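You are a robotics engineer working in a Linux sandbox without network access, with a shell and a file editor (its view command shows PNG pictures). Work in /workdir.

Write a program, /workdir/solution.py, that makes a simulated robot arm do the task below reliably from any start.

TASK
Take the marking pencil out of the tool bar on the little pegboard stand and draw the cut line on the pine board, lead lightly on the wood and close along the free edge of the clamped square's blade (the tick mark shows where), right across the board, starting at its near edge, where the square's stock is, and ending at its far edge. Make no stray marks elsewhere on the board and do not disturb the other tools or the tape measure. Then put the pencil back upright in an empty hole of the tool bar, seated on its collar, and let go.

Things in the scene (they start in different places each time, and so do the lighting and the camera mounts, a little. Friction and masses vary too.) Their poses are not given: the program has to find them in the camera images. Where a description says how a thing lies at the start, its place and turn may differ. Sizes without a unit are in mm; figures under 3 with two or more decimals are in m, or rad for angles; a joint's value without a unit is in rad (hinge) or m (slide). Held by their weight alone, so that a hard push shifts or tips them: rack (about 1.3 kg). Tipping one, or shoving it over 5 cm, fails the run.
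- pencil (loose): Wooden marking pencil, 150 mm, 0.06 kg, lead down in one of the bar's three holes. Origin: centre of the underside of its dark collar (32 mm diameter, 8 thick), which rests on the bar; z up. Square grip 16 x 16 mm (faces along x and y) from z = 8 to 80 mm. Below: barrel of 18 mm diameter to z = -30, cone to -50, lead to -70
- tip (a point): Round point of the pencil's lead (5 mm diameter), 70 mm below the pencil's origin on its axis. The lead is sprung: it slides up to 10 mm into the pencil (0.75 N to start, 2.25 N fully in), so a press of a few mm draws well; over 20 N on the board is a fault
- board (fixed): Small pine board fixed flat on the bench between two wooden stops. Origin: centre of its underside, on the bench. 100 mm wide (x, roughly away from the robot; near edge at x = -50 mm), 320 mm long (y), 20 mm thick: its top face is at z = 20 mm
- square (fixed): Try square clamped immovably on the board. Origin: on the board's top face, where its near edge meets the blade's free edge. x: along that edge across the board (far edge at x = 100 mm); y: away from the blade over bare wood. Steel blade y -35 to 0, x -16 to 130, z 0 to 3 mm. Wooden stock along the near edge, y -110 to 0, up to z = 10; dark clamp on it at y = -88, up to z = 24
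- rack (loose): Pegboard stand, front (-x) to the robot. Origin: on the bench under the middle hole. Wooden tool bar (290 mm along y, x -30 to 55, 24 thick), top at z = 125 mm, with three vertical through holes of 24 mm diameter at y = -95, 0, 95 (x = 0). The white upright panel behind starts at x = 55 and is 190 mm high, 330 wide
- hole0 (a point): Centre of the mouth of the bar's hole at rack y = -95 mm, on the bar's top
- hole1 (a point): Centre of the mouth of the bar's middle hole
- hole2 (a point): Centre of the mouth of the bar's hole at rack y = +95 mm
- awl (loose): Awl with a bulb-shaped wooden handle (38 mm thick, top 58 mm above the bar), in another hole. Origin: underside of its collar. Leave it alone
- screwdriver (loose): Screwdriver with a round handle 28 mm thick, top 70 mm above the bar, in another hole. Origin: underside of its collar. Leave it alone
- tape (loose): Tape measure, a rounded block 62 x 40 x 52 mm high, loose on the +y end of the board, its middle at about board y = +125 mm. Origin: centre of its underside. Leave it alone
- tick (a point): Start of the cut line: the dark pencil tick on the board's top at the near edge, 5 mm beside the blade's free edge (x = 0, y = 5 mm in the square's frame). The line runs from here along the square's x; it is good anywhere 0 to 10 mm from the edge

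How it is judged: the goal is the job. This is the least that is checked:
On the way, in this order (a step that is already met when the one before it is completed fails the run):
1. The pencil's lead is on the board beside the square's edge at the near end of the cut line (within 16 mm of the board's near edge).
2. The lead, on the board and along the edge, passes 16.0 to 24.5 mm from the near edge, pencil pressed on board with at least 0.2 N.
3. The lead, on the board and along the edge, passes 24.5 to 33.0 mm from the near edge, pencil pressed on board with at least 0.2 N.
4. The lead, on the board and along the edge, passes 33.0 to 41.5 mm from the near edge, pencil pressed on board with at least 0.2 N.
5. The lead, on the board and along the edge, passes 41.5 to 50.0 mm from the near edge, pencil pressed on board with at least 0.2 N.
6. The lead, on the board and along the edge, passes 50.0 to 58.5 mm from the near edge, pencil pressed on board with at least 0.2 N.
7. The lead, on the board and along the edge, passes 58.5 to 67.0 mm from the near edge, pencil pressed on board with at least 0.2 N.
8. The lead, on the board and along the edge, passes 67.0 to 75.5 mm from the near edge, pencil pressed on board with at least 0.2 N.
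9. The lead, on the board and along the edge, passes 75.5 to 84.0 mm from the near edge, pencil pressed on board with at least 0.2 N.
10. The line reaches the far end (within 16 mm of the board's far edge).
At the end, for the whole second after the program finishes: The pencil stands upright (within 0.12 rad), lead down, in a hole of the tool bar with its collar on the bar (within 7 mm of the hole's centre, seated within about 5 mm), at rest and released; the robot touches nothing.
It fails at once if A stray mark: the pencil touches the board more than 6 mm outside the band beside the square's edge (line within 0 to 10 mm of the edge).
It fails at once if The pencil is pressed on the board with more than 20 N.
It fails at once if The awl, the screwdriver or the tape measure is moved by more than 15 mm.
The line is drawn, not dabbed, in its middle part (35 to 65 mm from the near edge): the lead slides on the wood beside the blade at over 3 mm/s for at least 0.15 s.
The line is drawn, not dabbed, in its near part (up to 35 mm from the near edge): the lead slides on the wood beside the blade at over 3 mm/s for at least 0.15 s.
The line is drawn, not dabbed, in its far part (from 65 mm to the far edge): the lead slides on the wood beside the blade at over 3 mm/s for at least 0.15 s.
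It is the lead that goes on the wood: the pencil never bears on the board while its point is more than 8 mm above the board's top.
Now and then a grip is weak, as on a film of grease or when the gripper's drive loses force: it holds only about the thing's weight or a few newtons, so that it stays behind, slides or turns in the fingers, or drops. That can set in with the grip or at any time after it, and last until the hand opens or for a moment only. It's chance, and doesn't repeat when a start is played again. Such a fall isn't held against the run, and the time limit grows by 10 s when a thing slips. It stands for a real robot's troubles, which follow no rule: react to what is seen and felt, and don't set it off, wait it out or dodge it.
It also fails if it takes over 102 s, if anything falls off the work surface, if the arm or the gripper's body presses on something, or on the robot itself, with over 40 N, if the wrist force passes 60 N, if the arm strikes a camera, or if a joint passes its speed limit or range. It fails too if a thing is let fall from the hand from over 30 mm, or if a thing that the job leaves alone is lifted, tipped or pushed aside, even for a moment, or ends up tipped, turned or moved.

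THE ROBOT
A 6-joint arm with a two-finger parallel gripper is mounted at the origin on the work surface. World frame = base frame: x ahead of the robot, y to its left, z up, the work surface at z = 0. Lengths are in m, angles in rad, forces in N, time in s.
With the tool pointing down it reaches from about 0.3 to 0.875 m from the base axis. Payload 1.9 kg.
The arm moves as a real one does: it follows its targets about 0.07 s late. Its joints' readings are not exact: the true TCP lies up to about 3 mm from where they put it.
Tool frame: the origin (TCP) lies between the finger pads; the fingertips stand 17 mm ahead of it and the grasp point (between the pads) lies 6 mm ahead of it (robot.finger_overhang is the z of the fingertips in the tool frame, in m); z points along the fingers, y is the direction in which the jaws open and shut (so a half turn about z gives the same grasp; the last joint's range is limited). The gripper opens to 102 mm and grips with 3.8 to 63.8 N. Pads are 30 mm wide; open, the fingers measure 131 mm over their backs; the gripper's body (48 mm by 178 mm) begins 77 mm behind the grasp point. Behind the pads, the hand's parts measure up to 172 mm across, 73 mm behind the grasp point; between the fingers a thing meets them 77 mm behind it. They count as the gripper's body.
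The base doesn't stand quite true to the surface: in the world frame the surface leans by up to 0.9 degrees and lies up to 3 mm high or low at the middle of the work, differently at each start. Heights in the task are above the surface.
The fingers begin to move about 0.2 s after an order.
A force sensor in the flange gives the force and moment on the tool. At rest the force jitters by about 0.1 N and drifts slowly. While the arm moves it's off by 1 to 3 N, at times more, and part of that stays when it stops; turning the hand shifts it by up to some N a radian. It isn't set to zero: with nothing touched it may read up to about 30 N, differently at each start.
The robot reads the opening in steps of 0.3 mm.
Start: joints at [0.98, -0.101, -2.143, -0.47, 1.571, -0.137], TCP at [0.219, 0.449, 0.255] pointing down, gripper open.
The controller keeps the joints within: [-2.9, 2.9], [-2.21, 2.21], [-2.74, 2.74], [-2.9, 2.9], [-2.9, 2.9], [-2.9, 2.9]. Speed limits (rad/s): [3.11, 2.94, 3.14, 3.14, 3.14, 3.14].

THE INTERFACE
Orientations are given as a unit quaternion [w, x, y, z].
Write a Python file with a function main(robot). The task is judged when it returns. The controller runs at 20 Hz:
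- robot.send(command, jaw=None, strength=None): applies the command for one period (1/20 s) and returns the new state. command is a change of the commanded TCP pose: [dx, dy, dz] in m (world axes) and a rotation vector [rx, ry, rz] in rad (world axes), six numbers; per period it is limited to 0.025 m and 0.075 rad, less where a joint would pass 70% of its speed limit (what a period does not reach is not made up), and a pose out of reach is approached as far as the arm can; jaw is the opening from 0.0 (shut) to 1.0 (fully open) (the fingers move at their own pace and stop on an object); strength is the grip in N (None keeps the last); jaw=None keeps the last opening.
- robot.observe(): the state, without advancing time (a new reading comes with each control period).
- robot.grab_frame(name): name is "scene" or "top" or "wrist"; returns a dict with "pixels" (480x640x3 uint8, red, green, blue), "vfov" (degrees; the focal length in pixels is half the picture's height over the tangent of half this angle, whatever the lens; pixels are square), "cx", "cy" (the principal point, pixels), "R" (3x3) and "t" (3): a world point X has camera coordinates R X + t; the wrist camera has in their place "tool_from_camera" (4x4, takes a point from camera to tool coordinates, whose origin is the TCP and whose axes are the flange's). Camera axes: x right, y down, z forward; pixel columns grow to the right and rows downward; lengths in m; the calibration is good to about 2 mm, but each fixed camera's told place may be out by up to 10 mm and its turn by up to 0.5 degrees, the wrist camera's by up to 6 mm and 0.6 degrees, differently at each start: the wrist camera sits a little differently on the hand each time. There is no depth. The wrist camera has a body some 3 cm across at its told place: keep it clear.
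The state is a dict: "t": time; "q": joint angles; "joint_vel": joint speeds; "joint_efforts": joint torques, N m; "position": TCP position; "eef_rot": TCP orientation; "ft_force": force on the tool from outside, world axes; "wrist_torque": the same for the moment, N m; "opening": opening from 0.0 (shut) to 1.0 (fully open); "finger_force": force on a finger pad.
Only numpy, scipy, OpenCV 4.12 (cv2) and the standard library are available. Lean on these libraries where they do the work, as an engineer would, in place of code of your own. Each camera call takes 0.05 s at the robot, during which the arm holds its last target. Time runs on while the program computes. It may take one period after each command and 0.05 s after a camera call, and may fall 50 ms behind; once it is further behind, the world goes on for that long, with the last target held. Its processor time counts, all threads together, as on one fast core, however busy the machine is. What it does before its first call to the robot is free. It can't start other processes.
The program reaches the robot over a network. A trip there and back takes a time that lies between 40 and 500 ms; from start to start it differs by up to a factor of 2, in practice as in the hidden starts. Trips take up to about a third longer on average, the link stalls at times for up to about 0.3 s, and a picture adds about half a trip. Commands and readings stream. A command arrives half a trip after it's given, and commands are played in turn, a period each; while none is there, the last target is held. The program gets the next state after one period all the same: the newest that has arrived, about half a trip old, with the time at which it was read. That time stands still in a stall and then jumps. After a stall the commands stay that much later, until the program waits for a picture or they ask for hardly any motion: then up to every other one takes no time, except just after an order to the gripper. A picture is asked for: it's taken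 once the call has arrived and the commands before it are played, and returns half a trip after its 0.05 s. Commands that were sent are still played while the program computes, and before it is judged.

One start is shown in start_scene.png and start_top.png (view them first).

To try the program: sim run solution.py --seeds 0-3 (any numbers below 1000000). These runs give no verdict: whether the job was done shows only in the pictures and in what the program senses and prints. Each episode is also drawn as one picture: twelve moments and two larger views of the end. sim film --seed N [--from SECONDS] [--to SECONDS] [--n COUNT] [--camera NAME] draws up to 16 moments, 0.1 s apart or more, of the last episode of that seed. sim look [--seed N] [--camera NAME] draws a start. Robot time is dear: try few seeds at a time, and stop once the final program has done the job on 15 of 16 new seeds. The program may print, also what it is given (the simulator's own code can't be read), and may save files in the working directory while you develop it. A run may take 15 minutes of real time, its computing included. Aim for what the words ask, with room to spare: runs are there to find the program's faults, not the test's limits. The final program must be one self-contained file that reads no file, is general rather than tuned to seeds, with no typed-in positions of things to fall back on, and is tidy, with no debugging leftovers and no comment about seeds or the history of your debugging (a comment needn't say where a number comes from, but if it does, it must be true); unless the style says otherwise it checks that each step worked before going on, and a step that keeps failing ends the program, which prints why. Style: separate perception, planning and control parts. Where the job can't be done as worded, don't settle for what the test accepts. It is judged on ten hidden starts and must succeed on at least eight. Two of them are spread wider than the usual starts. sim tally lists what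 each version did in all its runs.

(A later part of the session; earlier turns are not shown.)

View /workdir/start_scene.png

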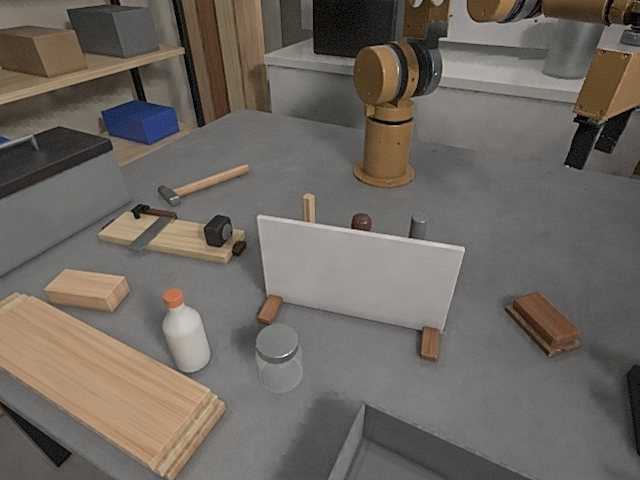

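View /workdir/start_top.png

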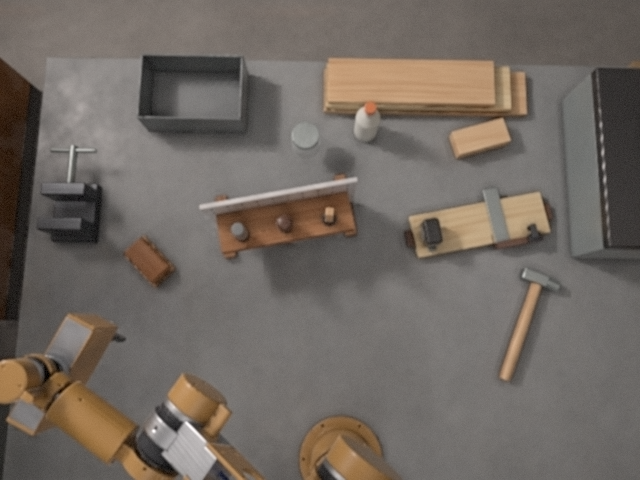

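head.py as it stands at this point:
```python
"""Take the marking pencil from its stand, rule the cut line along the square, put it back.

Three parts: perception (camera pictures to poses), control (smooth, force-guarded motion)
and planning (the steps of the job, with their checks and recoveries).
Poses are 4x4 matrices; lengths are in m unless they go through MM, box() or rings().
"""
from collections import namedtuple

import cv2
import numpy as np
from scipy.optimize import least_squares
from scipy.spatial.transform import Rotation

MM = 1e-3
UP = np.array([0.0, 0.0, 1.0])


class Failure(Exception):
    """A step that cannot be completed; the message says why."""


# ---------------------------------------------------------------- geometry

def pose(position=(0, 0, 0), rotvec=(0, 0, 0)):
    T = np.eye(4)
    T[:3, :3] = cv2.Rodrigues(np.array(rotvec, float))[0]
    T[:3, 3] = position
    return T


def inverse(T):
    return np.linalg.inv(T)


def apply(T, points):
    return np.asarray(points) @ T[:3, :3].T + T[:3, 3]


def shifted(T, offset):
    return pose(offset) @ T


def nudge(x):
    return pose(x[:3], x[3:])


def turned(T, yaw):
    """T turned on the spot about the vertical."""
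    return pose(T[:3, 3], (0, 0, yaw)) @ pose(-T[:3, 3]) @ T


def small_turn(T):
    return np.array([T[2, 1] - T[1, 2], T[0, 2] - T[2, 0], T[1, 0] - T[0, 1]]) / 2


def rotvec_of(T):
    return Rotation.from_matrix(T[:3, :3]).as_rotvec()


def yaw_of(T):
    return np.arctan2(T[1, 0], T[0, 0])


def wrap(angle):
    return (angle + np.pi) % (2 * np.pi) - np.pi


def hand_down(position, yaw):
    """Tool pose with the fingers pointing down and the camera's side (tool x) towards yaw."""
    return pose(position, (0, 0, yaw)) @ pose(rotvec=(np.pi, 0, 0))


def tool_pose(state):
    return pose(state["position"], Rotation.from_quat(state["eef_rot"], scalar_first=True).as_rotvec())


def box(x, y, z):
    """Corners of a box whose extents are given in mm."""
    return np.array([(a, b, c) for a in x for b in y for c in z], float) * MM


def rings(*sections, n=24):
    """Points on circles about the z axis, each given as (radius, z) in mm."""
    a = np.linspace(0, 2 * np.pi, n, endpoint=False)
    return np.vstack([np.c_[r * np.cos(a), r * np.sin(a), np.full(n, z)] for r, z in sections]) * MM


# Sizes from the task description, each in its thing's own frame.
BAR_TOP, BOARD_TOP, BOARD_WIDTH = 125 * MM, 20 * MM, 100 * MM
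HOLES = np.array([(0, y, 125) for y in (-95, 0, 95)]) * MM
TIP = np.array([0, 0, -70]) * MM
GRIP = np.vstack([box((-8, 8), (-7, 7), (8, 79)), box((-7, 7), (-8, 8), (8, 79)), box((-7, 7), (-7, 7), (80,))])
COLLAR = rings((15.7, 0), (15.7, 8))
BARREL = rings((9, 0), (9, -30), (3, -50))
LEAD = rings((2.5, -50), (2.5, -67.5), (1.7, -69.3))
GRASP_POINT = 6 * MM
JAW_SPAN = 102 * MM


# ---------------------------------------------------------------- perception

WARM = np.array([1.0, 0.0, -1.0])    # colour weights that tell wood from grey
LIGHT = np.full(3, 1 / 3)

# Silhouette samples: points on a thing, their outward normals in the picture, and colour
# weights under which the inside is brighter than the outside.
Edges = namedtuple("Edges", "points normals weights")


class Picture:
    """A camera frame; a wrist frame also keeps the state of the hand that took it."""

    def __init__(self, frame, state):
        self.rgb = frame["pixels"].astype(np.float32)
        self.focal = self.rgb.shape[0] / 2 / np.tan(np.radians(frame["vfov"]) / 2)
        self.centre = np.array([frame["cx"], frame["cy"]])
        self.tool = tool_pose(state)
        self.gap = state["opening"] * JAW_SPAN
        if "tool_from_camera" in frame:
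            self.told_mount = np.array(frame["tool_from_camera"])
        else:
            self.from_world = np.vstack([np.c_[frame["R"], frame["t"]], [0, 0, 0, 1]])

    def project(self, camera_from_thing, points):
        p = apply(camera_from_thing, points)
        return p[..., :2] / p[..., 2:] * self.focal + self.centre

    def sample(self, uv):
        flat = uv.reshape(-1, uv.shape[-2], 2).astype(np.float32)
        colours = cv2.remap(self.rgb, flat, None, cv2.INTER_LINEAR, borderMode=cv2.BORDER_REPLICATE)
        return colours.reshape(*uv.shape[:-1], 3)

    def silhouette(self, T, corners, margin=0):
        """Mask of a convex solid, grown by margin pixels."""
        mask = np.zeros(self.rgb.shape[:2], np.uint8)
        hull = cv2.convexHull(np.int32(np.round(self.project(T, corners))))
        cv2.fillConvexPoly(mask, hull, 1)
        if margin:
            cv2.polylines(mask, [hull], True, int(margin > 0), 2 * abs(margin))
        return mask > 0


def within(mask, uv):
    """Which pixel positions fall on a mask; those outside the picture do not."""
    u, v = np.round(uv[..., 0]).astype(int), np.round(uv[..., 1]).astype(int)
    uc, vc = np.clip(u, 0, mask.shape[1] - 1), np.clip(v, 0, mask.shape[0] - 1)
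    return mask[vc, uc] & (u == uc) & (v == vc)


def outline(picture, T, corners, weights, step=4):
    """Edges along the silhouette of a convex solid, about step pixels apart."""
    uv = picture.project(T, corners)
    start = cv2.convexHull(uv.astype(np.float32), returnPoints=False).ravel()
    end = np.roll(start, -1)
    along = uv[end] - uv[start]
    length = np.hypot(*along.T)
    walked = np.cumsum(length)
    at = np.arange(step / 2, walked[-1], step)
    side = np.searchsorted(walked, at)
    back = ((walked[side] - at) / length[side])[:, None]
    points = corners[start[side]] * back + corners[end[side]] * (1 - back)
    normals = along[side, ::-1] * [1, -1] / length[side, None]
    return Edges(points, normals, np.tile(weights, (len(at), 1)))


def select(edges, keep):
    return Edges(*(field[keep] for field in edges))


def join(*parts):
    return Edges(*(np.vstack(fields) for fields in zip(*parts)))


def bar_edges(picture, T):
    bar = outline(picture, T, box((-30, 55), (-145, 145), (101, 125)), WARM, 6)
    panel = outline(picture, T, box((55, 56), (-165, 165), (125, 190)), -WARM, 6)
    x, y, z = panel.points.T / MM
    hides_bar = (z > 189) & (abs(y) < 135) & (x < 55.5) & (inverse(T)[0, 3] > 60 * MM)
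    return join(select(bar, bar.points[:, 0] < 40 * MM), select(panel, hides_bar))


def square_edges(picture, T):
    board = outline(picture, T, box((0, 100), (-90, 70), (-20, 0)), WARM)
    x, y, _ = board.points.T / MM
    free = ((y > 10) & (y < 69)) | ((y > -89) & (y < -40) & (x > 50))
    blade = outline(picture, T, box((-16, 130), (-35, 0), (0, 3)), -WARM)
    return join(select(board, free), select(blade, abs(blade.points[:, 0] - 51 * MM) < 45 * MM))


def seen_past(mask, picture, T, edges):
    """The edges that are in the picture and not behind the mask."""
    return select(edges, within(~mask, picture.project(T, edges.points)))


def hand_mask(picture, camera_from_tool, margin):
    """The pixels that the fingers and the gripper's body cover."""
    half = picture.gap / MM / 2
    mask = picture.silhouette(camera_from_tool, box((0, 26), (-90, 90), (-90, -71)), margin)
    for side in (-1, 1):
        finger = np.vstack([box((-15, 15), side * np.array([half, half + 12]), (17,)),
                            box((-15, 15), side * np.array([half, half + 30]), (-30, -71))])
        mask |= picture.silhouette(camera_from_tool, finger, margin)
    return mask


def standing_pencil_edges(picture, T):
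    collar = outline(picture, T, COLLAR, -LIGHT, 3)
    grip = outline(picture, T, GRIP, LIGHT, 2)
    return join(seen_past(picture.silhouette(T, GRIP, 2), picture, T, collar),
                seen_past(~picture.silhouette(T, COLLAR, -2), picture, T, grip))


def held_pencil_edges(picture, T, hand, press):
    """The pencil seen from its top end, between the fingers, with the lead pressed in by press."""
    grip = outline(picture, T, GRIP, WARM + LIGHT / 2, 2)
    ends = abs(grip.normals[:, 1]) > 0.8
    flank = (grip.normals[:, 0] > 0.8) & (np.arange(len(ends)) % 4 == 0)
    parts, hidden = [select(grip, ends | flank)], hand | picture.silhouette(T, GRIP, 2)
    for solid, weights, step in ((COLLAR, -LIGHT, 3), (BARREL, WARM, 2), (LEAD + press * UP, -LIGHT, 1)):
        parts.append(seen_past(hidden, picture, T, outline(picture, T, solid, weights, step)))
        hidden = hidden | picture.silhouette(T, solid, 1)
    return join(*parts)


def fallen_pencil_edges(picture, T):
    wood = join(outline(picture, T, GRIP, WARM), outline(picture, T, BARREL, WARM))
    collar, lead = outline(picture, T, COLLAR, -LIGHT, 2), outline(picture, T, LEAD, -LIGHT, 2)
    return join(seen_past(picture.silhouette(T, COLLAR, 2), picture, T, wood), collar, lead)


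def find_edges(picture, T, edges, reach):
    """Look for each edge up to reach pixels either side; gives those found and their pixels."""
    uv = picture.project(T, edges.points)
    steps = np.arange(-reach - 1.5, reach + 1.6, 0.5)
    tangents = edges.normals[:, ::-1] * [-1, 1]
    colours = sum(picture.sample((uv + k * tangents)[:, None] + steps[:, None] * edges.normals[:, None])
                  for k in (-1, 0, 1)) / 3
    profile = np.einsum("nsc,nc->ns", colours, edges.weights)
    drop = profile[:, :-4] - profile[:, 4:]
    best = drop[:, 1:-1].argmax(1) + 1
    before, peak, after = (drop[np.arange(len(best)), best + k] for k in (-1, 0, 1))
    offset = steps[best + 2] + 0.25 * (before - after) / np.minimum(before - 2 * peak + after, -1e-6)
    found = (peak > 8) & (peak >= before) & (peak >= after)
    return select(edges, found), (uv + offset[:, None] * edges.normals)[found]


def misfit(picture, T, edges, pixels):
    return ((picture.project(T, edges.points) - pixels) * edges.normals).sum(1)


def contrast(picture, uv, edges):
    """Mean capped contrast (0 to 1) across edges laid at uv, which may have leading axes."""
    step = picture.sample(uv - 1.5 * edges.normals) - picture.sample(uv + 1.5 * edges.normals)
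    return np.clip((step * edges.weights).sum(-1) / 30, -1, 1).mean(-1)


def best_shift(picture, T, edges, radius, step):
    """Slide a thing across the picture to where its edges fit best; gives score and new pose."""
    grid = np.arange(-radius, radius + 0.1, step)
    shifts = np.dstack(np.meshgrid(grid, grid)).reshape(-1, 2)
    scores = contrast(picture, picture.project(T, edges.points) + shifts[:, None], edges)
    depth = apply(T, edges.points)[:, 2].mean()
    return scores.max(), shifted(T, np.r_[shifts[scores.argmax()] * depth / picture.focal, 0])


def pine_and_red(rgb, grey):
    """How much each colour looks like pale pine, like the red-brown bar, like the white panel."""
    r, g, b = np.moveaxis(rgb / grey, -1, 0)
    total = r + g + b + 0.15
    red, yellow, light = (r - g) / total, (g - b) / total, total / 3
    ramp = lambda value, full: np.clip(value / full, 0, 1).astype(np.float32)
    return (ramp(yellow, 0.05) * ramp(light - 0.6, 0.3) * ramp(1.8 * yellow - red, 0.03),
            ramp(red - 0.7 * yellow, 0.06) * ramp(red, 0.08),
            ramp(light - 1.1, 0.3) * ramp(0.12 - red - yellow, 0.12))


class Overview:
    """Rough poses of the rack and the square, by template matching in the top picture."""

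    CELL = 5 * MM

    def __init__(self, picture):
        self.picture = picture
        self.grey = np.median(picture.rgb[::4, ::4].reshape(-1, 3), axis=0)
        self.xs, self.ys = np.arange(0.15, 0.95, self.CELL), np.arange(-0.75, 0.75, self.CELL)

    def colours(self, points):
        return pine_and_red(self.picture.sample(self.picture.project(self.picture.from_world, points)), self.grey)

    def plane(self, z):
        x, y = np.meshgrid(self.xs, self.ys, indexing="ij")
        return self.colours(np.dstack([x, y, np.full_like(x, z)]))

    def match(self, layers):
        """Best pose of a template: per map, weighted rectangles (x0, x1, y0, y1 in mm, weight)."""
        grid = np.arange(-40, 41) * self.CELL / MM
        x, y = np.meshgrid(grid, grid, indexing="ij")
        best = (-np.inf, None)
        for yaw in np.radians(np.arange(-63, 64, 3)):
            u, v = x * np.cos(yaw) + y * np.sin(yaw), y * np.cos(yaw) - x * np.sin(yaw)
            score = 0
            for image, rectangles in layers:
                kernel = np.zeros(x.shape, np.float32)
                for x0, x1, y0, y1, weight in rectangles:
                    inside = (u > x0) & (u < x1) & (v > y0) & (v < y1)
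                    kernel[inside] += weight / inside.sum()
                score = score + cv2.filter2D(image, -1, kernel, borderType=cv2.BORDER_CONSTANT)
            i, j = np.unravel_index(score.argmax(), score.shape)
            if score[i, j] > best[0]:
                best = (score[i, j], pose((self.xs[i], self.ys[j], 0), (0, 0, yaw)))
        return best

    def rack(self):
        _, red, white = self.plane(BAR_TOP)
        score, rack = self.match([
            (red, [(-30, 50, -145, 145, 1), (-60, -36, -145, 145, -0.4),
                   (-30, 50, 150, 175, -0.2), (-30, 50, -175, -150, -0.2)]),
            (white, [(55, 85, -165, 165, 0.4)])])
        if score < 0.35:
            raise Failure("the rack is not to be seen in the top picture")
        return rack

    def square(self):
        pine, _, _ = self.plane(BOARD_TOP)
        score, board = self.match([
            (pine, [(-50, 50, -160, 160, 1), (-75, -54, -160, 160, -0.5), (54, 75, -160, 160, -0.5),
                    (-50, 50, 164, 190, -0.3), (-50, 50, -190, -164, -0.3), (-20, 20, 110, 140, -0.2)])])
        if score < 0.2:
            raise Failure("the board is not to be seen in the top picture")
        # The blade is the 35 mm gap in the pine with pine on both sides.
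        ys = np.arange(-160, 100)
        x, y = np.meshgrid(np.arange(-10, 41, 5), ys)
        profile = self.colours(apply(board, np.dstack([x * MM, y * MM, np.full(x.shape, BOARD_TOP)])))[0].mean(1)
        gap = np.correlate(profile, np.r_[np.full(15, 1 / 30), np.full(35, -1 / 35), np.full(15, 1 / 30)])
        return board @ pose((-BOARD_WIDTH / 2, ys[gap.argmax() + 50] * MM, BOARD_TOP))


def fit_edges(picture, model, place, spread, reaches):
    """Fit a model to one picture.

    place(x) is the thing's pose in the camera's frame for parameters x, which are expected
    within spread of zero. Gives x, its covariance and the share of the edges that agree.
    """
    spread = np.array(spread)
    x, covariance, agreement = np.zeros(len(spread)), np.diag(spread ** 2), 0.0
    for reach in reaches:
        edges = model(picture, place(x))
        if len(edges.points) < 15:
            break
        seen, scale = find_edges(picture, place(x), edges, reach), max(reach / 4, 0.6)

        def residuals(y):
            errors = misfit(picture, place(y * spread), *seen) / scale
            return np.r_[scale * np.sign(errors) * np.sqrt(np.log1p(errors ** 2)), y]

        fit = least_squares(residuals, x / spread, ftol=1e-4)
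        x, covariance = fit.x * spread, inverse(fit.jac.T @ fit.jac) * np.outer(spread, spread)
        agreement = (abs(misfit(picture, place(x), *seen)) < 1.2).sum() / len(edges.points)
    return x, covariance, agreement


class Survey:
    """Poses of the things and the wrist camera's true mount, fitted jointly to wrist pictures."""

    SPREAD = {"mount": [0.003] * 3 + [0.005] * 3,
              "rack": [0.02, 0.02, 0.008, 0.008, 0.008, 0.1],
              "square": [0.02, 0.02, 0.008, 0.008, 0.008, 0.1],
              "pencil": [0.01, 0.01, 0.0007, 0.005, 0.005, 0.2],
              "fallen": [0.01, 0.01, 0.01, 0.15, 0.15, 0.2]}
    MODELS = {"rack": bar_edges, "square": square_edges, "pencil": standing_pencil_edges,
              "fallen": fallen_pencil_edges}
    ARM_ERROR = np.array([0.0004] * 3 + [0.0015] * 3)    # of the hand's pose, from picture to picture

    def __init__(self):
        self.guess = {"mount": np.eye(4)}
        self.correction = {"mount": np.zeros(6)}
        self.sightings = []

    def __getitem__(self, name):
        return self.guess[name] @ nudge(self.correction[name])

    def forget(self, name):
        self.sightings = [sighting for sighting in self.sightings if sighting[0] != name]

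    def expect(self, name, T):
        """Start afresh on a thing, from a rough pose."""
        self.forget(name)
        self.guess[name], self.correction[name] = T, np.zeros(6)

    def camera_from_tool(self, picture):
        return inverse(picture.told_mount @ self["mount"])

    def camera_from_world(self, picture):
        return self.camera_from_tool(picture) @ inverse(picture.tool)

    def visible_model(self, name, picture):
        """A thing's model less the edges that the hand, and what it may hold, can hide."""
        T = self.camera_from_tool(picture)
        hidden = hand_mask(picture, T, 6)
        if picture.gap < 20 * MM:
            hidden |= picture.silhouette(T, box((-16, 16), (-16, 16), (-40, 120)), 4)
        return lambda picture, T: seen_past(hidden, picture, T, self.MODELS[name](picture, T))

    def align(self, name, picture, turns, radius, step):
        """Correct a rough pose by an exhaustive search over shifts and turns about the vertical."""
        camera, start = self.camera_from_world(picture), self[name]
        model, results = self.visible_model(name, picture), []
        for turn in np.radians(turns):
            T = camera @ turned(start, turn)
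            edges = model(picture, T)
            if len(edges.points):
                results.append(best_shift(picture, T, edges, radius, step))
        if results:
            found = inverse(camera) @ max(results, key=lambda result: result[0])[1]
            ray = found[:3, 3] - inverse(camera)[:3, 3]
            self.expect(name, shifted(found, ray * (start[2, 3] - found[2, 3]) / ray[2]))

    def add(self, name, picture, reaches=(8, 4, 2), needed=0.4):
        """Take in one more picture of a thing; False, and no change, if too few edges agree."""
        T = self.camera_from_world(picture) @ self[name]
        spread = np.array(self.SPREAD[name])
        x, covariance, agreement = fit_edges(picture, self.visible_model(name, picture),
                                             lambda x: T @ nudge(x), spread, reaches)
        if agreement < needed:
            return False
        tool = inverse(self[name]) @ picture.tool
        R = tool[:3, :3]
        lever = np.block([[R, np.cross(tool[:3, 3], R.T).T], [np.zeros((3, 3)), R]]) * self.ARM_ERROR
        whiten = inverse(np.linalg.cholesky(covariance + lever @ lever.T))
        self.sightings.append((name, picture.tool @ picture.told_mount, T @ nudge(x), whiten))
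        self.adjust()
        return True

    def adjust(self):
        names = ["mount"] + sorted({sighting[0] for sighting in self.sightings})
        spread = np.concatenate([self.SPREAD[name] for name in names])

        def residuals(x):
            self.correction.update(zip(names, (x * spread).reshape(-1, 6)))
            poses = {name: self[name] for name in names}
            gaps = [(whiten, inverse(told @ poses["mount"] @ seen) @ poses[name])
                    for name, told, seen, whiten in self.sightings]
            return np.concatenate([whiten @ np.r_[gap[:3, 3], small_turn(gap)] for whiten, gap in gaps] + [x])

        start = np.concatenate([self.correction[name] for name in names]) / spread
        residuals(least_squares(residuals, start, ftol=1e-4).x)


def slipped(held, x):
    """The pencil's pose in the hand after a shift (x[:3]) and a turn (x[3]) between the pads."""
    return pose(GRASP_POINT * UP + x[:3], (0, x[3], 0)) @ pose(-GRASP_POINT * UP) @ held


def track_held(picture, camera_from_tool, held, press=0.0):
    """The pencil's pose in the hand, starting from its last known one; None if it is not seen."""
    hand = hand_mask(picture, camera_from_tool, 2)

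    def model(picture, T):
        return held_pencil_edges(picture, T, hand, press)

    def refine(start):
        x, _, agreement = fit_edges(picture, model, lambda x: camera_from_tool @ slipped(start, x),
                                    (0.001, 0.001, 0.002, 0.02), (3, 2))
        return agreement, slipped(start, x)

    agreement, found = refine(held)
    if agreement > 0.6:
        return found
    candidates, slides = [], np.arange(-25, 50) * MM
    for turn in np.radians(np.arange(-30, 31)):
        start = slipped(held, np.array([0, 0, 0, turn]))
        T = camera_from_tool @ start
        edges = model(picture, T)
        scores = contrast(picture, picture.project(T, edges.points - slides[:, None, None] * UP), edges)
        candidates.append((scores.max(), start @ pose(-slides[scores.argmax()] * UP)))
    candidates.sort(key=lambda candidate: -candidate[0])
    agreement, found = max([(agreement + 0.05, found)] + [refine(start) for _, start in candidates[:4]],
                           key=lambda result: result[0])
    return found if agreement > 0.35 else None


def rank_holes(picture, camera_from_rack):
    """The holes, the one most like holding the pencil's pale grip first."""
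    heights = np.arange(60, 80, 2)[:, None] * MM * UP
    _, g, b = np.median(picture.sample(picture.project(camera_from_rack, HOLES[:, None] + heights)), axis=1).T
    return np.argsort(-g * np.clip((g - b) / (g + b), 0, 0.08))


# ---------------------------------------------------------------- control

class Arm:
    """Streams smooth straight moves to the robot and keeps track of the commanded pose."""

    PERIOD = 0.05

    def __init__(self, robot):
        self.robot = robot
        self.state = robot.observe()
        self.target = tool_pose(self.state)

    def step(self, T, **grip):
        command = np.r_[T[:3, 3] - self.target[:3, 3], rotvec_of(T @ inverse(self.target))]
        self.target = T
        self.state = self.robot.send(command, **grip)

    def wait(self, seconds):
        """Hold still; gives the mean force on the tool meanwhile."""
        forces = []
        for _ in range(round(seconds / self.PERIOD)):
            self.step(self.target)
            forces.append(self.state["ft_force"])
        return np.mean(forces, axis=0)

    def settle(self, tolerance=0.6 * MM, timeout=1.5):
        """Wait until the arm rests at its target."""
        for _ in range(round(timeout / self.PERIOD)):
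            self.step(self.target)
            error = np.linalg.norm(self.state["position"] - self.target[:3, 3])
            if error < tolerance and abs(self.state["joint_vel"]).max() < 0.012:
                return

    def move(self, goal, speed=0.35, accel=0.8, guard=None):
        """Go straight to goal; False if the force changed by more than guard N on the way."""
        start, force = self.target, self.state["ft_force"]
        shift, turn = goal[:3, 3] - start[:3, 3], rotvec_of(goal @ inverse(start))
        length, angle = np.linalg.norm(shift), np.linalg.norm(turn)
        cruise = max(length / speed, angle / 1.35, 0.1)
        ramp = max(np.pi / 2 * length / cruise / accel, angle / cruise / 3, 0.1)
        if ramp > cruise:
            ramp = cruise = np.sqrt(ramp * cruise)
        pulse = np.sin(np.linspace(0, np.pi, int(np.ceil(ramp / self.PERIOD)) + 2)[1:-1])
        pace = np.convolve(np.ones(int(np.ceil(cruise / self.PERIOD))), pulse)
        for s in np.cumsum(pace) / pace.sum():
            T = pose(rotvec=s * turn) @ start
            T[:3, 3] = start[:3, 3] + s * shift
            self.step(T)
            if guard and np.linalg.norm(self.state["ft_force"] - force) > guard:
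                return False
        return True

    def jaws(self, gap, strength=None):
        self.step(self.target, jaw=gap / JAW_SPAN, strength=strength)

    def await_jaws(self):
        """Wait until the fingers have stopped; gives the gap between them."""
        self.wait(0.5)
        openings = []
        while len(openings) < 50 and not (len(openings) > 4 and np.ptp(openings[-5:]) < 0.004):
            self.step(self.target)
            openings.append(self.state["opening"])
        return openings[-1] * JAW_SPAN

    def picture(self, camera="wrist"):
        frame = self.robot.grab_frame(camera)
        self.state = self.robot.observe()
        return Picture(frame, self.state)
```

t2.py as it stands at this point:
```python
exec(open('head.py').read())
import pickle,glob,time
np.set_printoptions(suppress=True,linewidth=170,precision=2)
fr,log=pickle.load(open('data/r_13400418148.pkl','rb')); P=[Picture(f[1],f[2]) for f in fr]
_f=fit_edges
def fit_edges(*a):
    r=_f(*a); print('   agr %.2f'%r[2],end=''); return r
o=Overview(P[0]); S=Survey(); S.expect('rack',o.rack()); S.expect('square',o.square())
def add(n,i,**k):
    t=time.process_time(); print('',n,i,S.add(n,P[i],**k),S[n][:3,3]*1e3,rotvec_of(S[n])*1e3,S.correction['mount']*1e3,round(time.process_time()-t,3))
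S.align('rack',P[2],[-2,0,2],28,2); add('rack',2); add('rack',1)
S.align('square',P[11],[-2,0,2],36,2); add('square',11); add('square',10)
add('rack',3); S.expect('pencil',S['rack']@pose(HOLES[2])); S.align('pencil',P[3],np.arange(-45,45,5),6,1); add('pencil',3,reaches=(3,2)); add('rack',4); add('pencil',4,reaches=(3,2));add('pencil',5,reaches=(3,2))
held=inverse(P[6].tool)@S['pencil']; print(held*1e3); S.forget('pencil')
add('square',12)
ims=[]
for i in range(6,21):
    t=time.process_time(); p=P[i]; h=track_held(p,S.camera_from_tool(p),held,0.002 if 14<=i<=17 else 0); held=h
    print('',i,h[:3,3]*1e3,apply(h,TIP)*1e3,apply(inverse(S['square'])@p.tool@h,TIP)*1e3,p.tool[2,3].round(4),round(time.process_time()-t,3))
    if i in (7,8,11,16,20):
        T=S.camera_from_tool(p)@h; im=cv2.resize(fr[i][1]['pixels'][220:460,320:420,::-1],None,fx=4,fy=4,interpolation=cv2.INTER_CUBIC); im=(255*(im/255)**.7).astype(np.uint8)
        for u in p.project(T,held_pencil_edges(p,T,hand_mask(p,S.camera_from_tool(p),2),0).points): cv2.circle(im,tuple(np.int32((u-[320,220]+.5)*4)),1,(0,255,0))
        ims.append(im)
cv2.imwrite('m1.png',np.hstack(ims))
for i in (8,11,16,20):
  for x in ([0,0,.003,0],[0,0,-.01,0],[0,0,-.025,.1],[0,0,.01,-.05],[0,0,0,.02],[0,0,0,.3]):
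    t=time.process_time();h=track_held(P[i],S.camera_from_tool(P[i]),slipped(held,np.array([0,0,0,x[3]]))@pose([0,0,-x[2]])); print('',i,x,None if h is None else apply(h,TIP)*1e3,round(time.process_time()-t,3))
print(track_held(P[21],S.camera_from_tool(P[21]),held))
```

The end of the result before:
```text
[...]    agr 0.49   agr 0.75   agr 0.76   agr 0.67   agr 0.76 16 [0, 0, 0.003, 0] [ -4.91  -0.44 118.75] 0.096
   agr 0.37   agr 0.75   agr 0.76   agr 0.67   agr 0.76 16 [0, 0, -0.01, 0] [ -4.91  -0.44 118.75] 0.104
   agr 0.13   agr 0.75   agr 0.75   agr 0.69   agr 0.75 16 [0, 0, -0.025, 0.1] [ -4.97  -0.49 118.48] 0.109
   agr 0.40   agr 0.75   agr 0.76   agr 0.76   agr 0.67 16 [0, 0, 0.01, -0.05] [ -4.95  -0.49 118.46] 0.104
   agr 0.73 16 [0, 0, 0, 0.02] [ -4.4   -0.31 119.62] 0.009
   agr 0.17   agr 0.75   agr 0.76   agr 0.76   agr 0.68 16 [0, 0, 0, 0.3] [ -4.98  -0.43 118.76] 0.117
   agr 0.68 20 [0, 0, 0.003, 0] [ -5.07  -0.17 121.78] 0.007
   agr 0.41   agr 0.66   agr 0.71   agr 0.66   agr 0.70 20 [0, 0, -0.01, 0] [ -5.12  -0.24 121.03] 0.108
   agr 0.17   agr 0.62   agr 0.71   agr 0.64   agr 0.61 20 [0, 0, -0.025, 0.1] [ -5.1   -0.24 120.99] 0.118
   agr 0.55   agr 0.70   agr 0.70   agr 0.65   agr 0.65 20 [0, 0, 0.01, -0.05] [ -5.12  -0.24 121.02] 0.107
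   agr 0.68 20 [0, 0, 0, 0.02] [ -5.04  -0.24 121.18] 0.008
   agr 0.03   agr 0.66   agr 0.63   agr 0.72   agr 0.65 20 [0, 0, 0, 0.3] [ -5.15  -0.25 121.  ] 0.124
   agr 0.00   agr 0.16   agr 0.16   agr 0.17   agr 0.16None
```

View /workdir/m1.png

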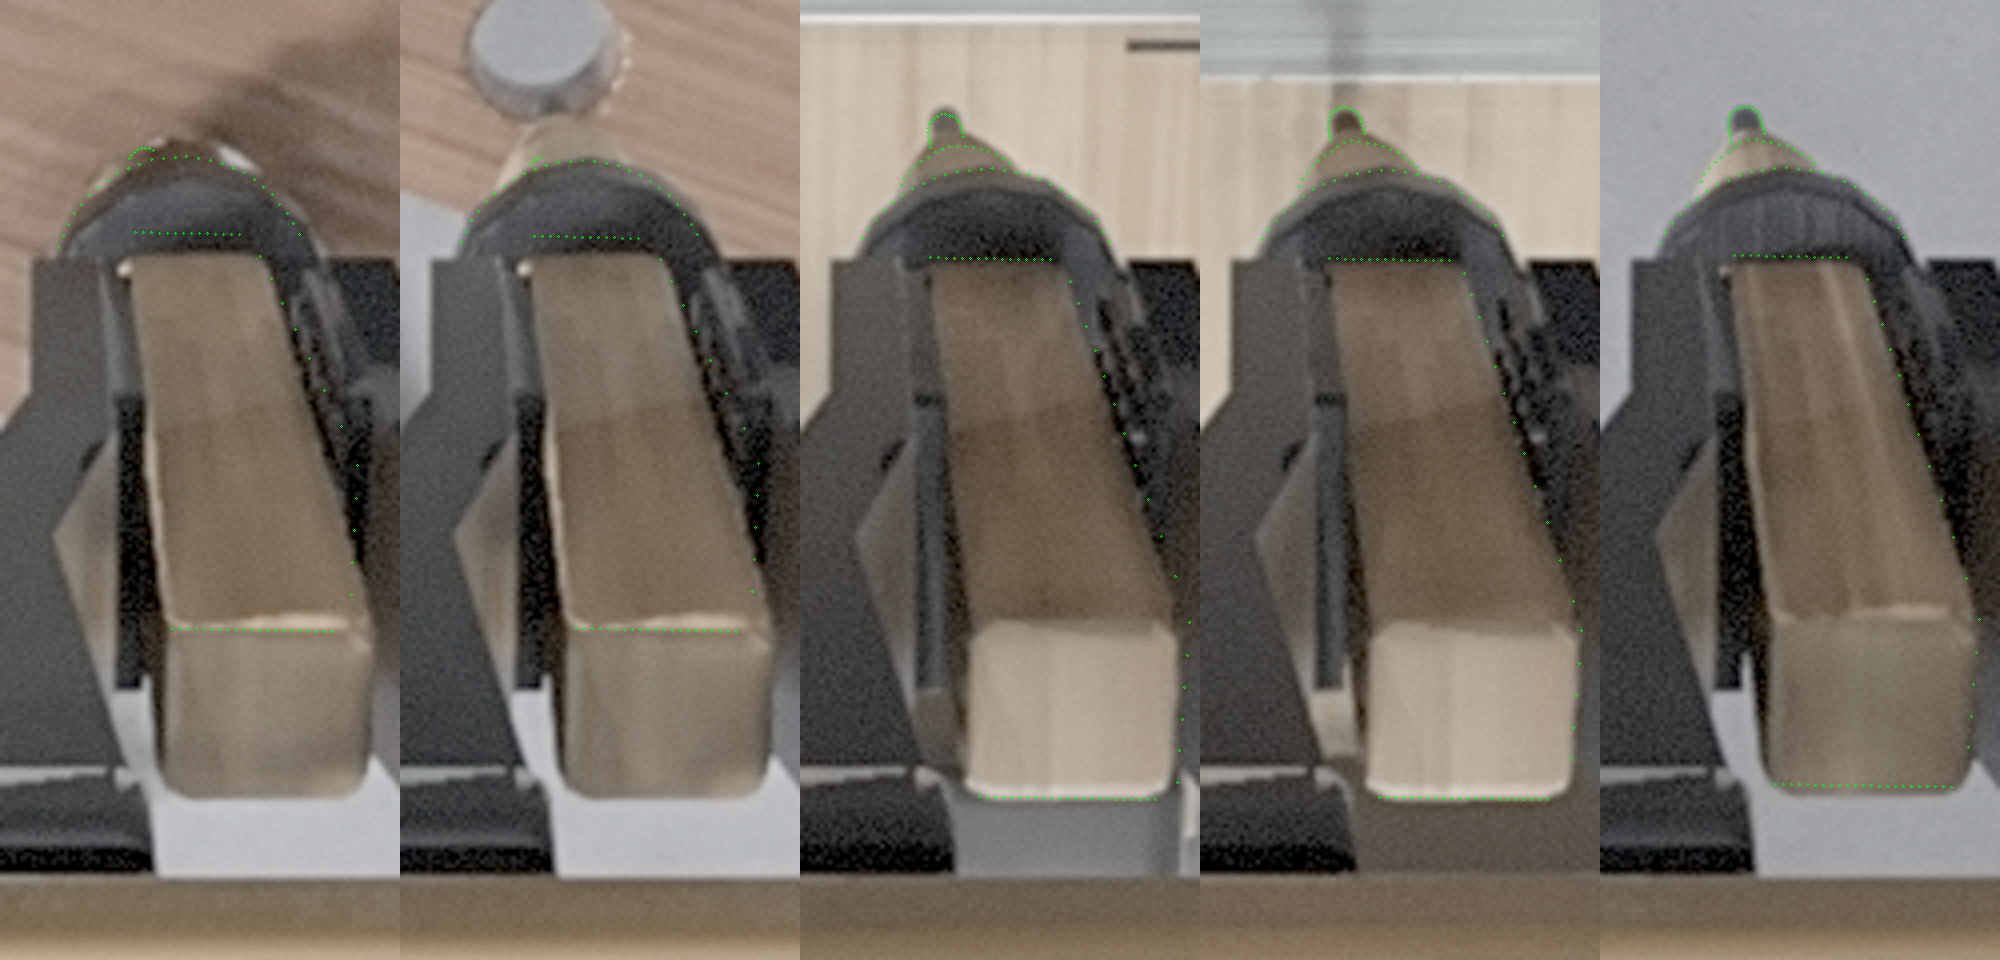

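```bash
cd /workdir; python3 - <<'E'
s=open('head.py').read()
s=s.replace('"mount": [0.003] * 3 + [0.005] * 3','"mount": [0.003, 0.003, 0.003, 0.005, 0.005, 0.015]')
s=s.replace('inverse(picture.told_mount @ self["mount"])','inverse(self["mount"] @ picture.told_mount)')
s=s.replace('(name, picture.tool @ picture.told_mount, T @ nudge(x), whiten)','(name, picture.tool, picture.told_mount @ T @ nudge(x), whiten)')
s=s.replace('inverse(told @ poses["mount"] @ seen)','inverse(tool @ poses["mount"] @ seen)').replace('for name, told, seen, whiten','for name, tool, seen, whiten')
s=s.replace('''LIGHT = np.full(3, 1 / 3)
''','''LIGHT = np.full(3, 1 / 3)
ANY = np.zeros(3)                    # stands for a change of colour of either sign
''')
s=s.replace('''    profile = np.einsum("nsc,nc->ns", colours, edges.weights)
    drop = profile[:, :-4] - profile[:, 4:]
''','''    drop = strength(colours[:, :-4] - colours[:, 4:], edges.weights[:, None])
''')
s=s.replace('np.clip((step * edges.weights).sum(-1) / 30','np.clip(strength(step, edges.weights) / 25')
s=s.replace('def find_edges(','''def strength(step, weights):
    """How strongly colour steps (inside less outside) show the expected edges."""
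    either = 0.5 * abs(step @ LIGHT) + 0.7 * abs(step @ WARM)
    return np.where(weights.any(-1), (step * weights).sum(-1), either)


def find_edges(''')
a=s.index('    grip = outline(picture, T, GRIP, WARM + LIGHT / 2, 2)'); b=s.index('        parts.append(seen_past(hidden')
s=s[:a]+'''    grip = outline(picture, T, GRIP, WARM + LIGHT / 2, 2)
    flank = (grip.normals[:, 0] > 0.8) & (np.arange(len(grip.points)) % 4 == 0)
    end = outline(picture, T, GRIP_END, ANY, 3)
    parts = [select(grip, flank | (grip.normals[:, 1] < -0.8)), select(end, abs(end.normals[:, 1]) > 0.8)]
    hidden = hand | picture.silhouette(T, GRIP, 2)
    for solid, weights, step in ((COLLAR, -LIGHT, 3), (BARREL, WARM, 2), (LEAD + press * UP, -LIGHT, 1)):
'''+s[b:]
s=s.replace('''GRIP = np.vstack([box((-8, 8), (-7, 7), (8, 79)), box((-7, 7), (-8, 8), (8, 79)), box((-7, 7), (-7, 7), (80,))])
''','''GRIP = np.vstack([box((-8, 8), (-7, 7), (8, 79)), box((-7, 7), (-8, 8), (8, 79)), box((-7, 7), (-7, 7), (80,))])
GRIP_END = box((-7.5, 7.5), (-6, 6), (79.5,))
''')
open('head.py','w').write(s)
s=open('t2.py').read()
s=s.replace("; held=h\n","\n").replace("T=S.camera_from_tool(p)@h;","T=S.camera_from_tool(p)@held;").replace("for i in (8,11,16,20):\n  for","for i in ():\n  for")
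s=s.replace("ims.append(im)\n","""ims.append(im)
        im=cv2.resize(fr[i][1]['pixels'][220:460,320:420,::-1],None,fx=4,fy=4,interpolation=cv2.INTER_CUBIC); im=(255*(im/255)**.7).astype(np.uint8); T=S.camera_from_tool(p)@h
        for u in p.project(T,held_pencil_edges(p,T,hand_mask(p,S.camera_from_tool(p),2),0).points): cv2.circle(im,tuple(np.int32((u-[320,220]+.5)*4)),1,(0,0,255))
        ims.append(im)
""").replace("(7,8,11,16,20)","(6,11,20)")
open('t2.py','w').write(s)
E
OMP_NUM_THREADS=1 python3 t2.py; python3 -c "
import pickle,cv2
fr,log=pickle.load(open('data/r_13400418148.pkl','rb'))
a=cv2.resize(fr[21][1]['pixels'][90:200,370:590,::-1],None,fx=6,fy=6,interpolation=cv2.INTER_CUBIC);cv2.imwrite('m2.png',a)"
```

View /workdir/m1.png

View /workdir/m2.png

```text
   agr 0.86 rack 2 True [480.58 237.4    2.75] [   5.2     5.58 -495.5 ] [-0.01  0.04  0.39 -1.38  2.6  -0.16] 0.015
   agr 0.96 rack 1 True [479.81 237.13   2.75] [   5.15    5.76 -495.39] [-0.49  0.64  0.39 -1.45  2.46 -0.15] 0.01
   agr 1.00 square 11 True [ 552.73 -270.52   18.1 ] [  0.35  -0.68 155.43] [-0.47  0.64  0.15 -1.63  2.52 -0.21] 0.016
   agr 1.00 square 10 True [ 551.55 -272.23   17.99] [ -0.64  -0.76 154.12] [ 1.11  2.02  0.15 -1.73  3.03  1.16] 0.016
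   agr 1.00 rack 3 True [480.71 234.55   2.97] [   5.01    4.5  -511.46] [ 0.9   1.99  0.14 -1.84  3.34 15.67] 0.019
   agr 0.82 pencil 3 True [527.67 315.9  128.32] [   3.53    4.08 -167.11] [ 1.    2.02  0.16 -1.86  2.81 15.71] 0.02
   agr 0.81 rack 4 True [480.74 235.03   3.13] [   6.19    4.78 -508.81] [ 0.69  2.02  0.23 -1.33  3.63 13.01] 0.022
   agr 0.83 pencil 4 True [527.07 316.86 128.34] [   4.8     3.79 -164.03] [ 0.6   2.28  0.33 -1.13  3.81 10.35] 0.02
   agr 0.58 pencil 5 True [527.02 316.92 128.33] [   5.29    3.81 -166.26] [ 0.62  2.37  0.23 -0.74  3.54 10.06] 0.024
[[ 999.48   31.64    5.97   -1.24]
 [  31.61 -999.49    5.09    1.29]
 [   6.13   -4.9  -999.97   46.6 ]
 [   0.      0.      0.   1000.  ]]
   agr 1.00 square 12 True [ 551.53 -271.38   17.82] [  0.9   -1.85 141.07] [ 0.55  2.11  0.14 -0.72  4.83 12.95] 0.018
   agr 0.45   agr 0.37   agr 0.46   agr 0.45   agr 0.20 6 [-1.86 -0.16 46.96] [ -2.47  -0.52 116.96] [ 57.96 587.97  39.58] 0.1749 0.162
   agr 0.50   agr 0.35   agr 0.44   agr 0.40   agr 0.36 7 [-1.94 -0.05 47.19] [ -2.48  -0.41 117.19] [ 57.9  587.81  54.27] 0.1898 0.143
   agr 0.58   agr 0.58   agr 0.41   agr 0.43   agr 0.42 8 [-2.12  0.24 48.61] [ -1.69  -0.11 118.61] [ 58.6  587.47 132.77] 0.2698 0.138
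   agr 0.55   agr 0.55   agr 0.32   agr 0.53   agr 0.62 9 [-1.83  0.28 47.7 ] [ -1.76  -0.08 117.7 ] [-21.76 646.9  134.55] 0.2705 0.135
   agr 0.54   agr 0.67   agr 0.49   agr 0.43   agr 0.70 10 [-2.76 -0.26 47.35] [ -4.31  -0.62 117.33] [ 32.2   -1.95 102.94] 0.2382 0.137
   agr 0.62 11 [-2.69 -0.06 46.89] [ -4.19  -0.42 116.87] [54.18  4.62 42.53] 0.1773 0.011
   agr 0.68 12 [-2.7  -0.03 47.17] [ -4.    -0.38 117.15] [ 4.28  6.72 11.68] 0.1467 0.01
   agr 0.72 13 [-2.85 -0.1  47.55] [ -4.02  -0.46 117.54] [4.43 7.   3.54] 0.1389 0.01
   agr 0.69 14 [-3.08  0.01 48.69] [ -3.63  -0.35 118.69] [ 4.32  6.67 -5.42] 0.1311 0.009
   agr 0.67 15 [-2.81 -0.07 47.19] [ -4.03  -0.42 117.18] [35.51  7.53 -3.94] 0.1311 0.008
   agr 0.69 16 [-2.86 -0.09 47.37] [ -4.13  -0.45 117.35] [65.53  8.03 -4.26] 0.1311 0.01
   agr 0.62 17 [-2.66  0.05 46.8 ] [ -4.17  -0.31 116.78] [96.37  8.44 -3.82] 0.131 0.012
   agr 0.73 18 [-2.85 -0.14 47.35] [ -4.17  -0.5  117.33] [96.49  8.27  3.62] 0.139 0.01
   agr 0.63 19 [-2.7  -0.02 46.96] [ -4.15  -0.38 116.95] [50.   32.72 59.12] 0.194 0.009
   agr 0.70 20 [-2.67 -0.01 47.17] [ -4.14  -0.37 117.15] [-135.25  294.07  115.17] 0.2501 0.01
   agr 0.00   agr 0.13   agr 0.11   agr 0.11   agr 0.11None
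```

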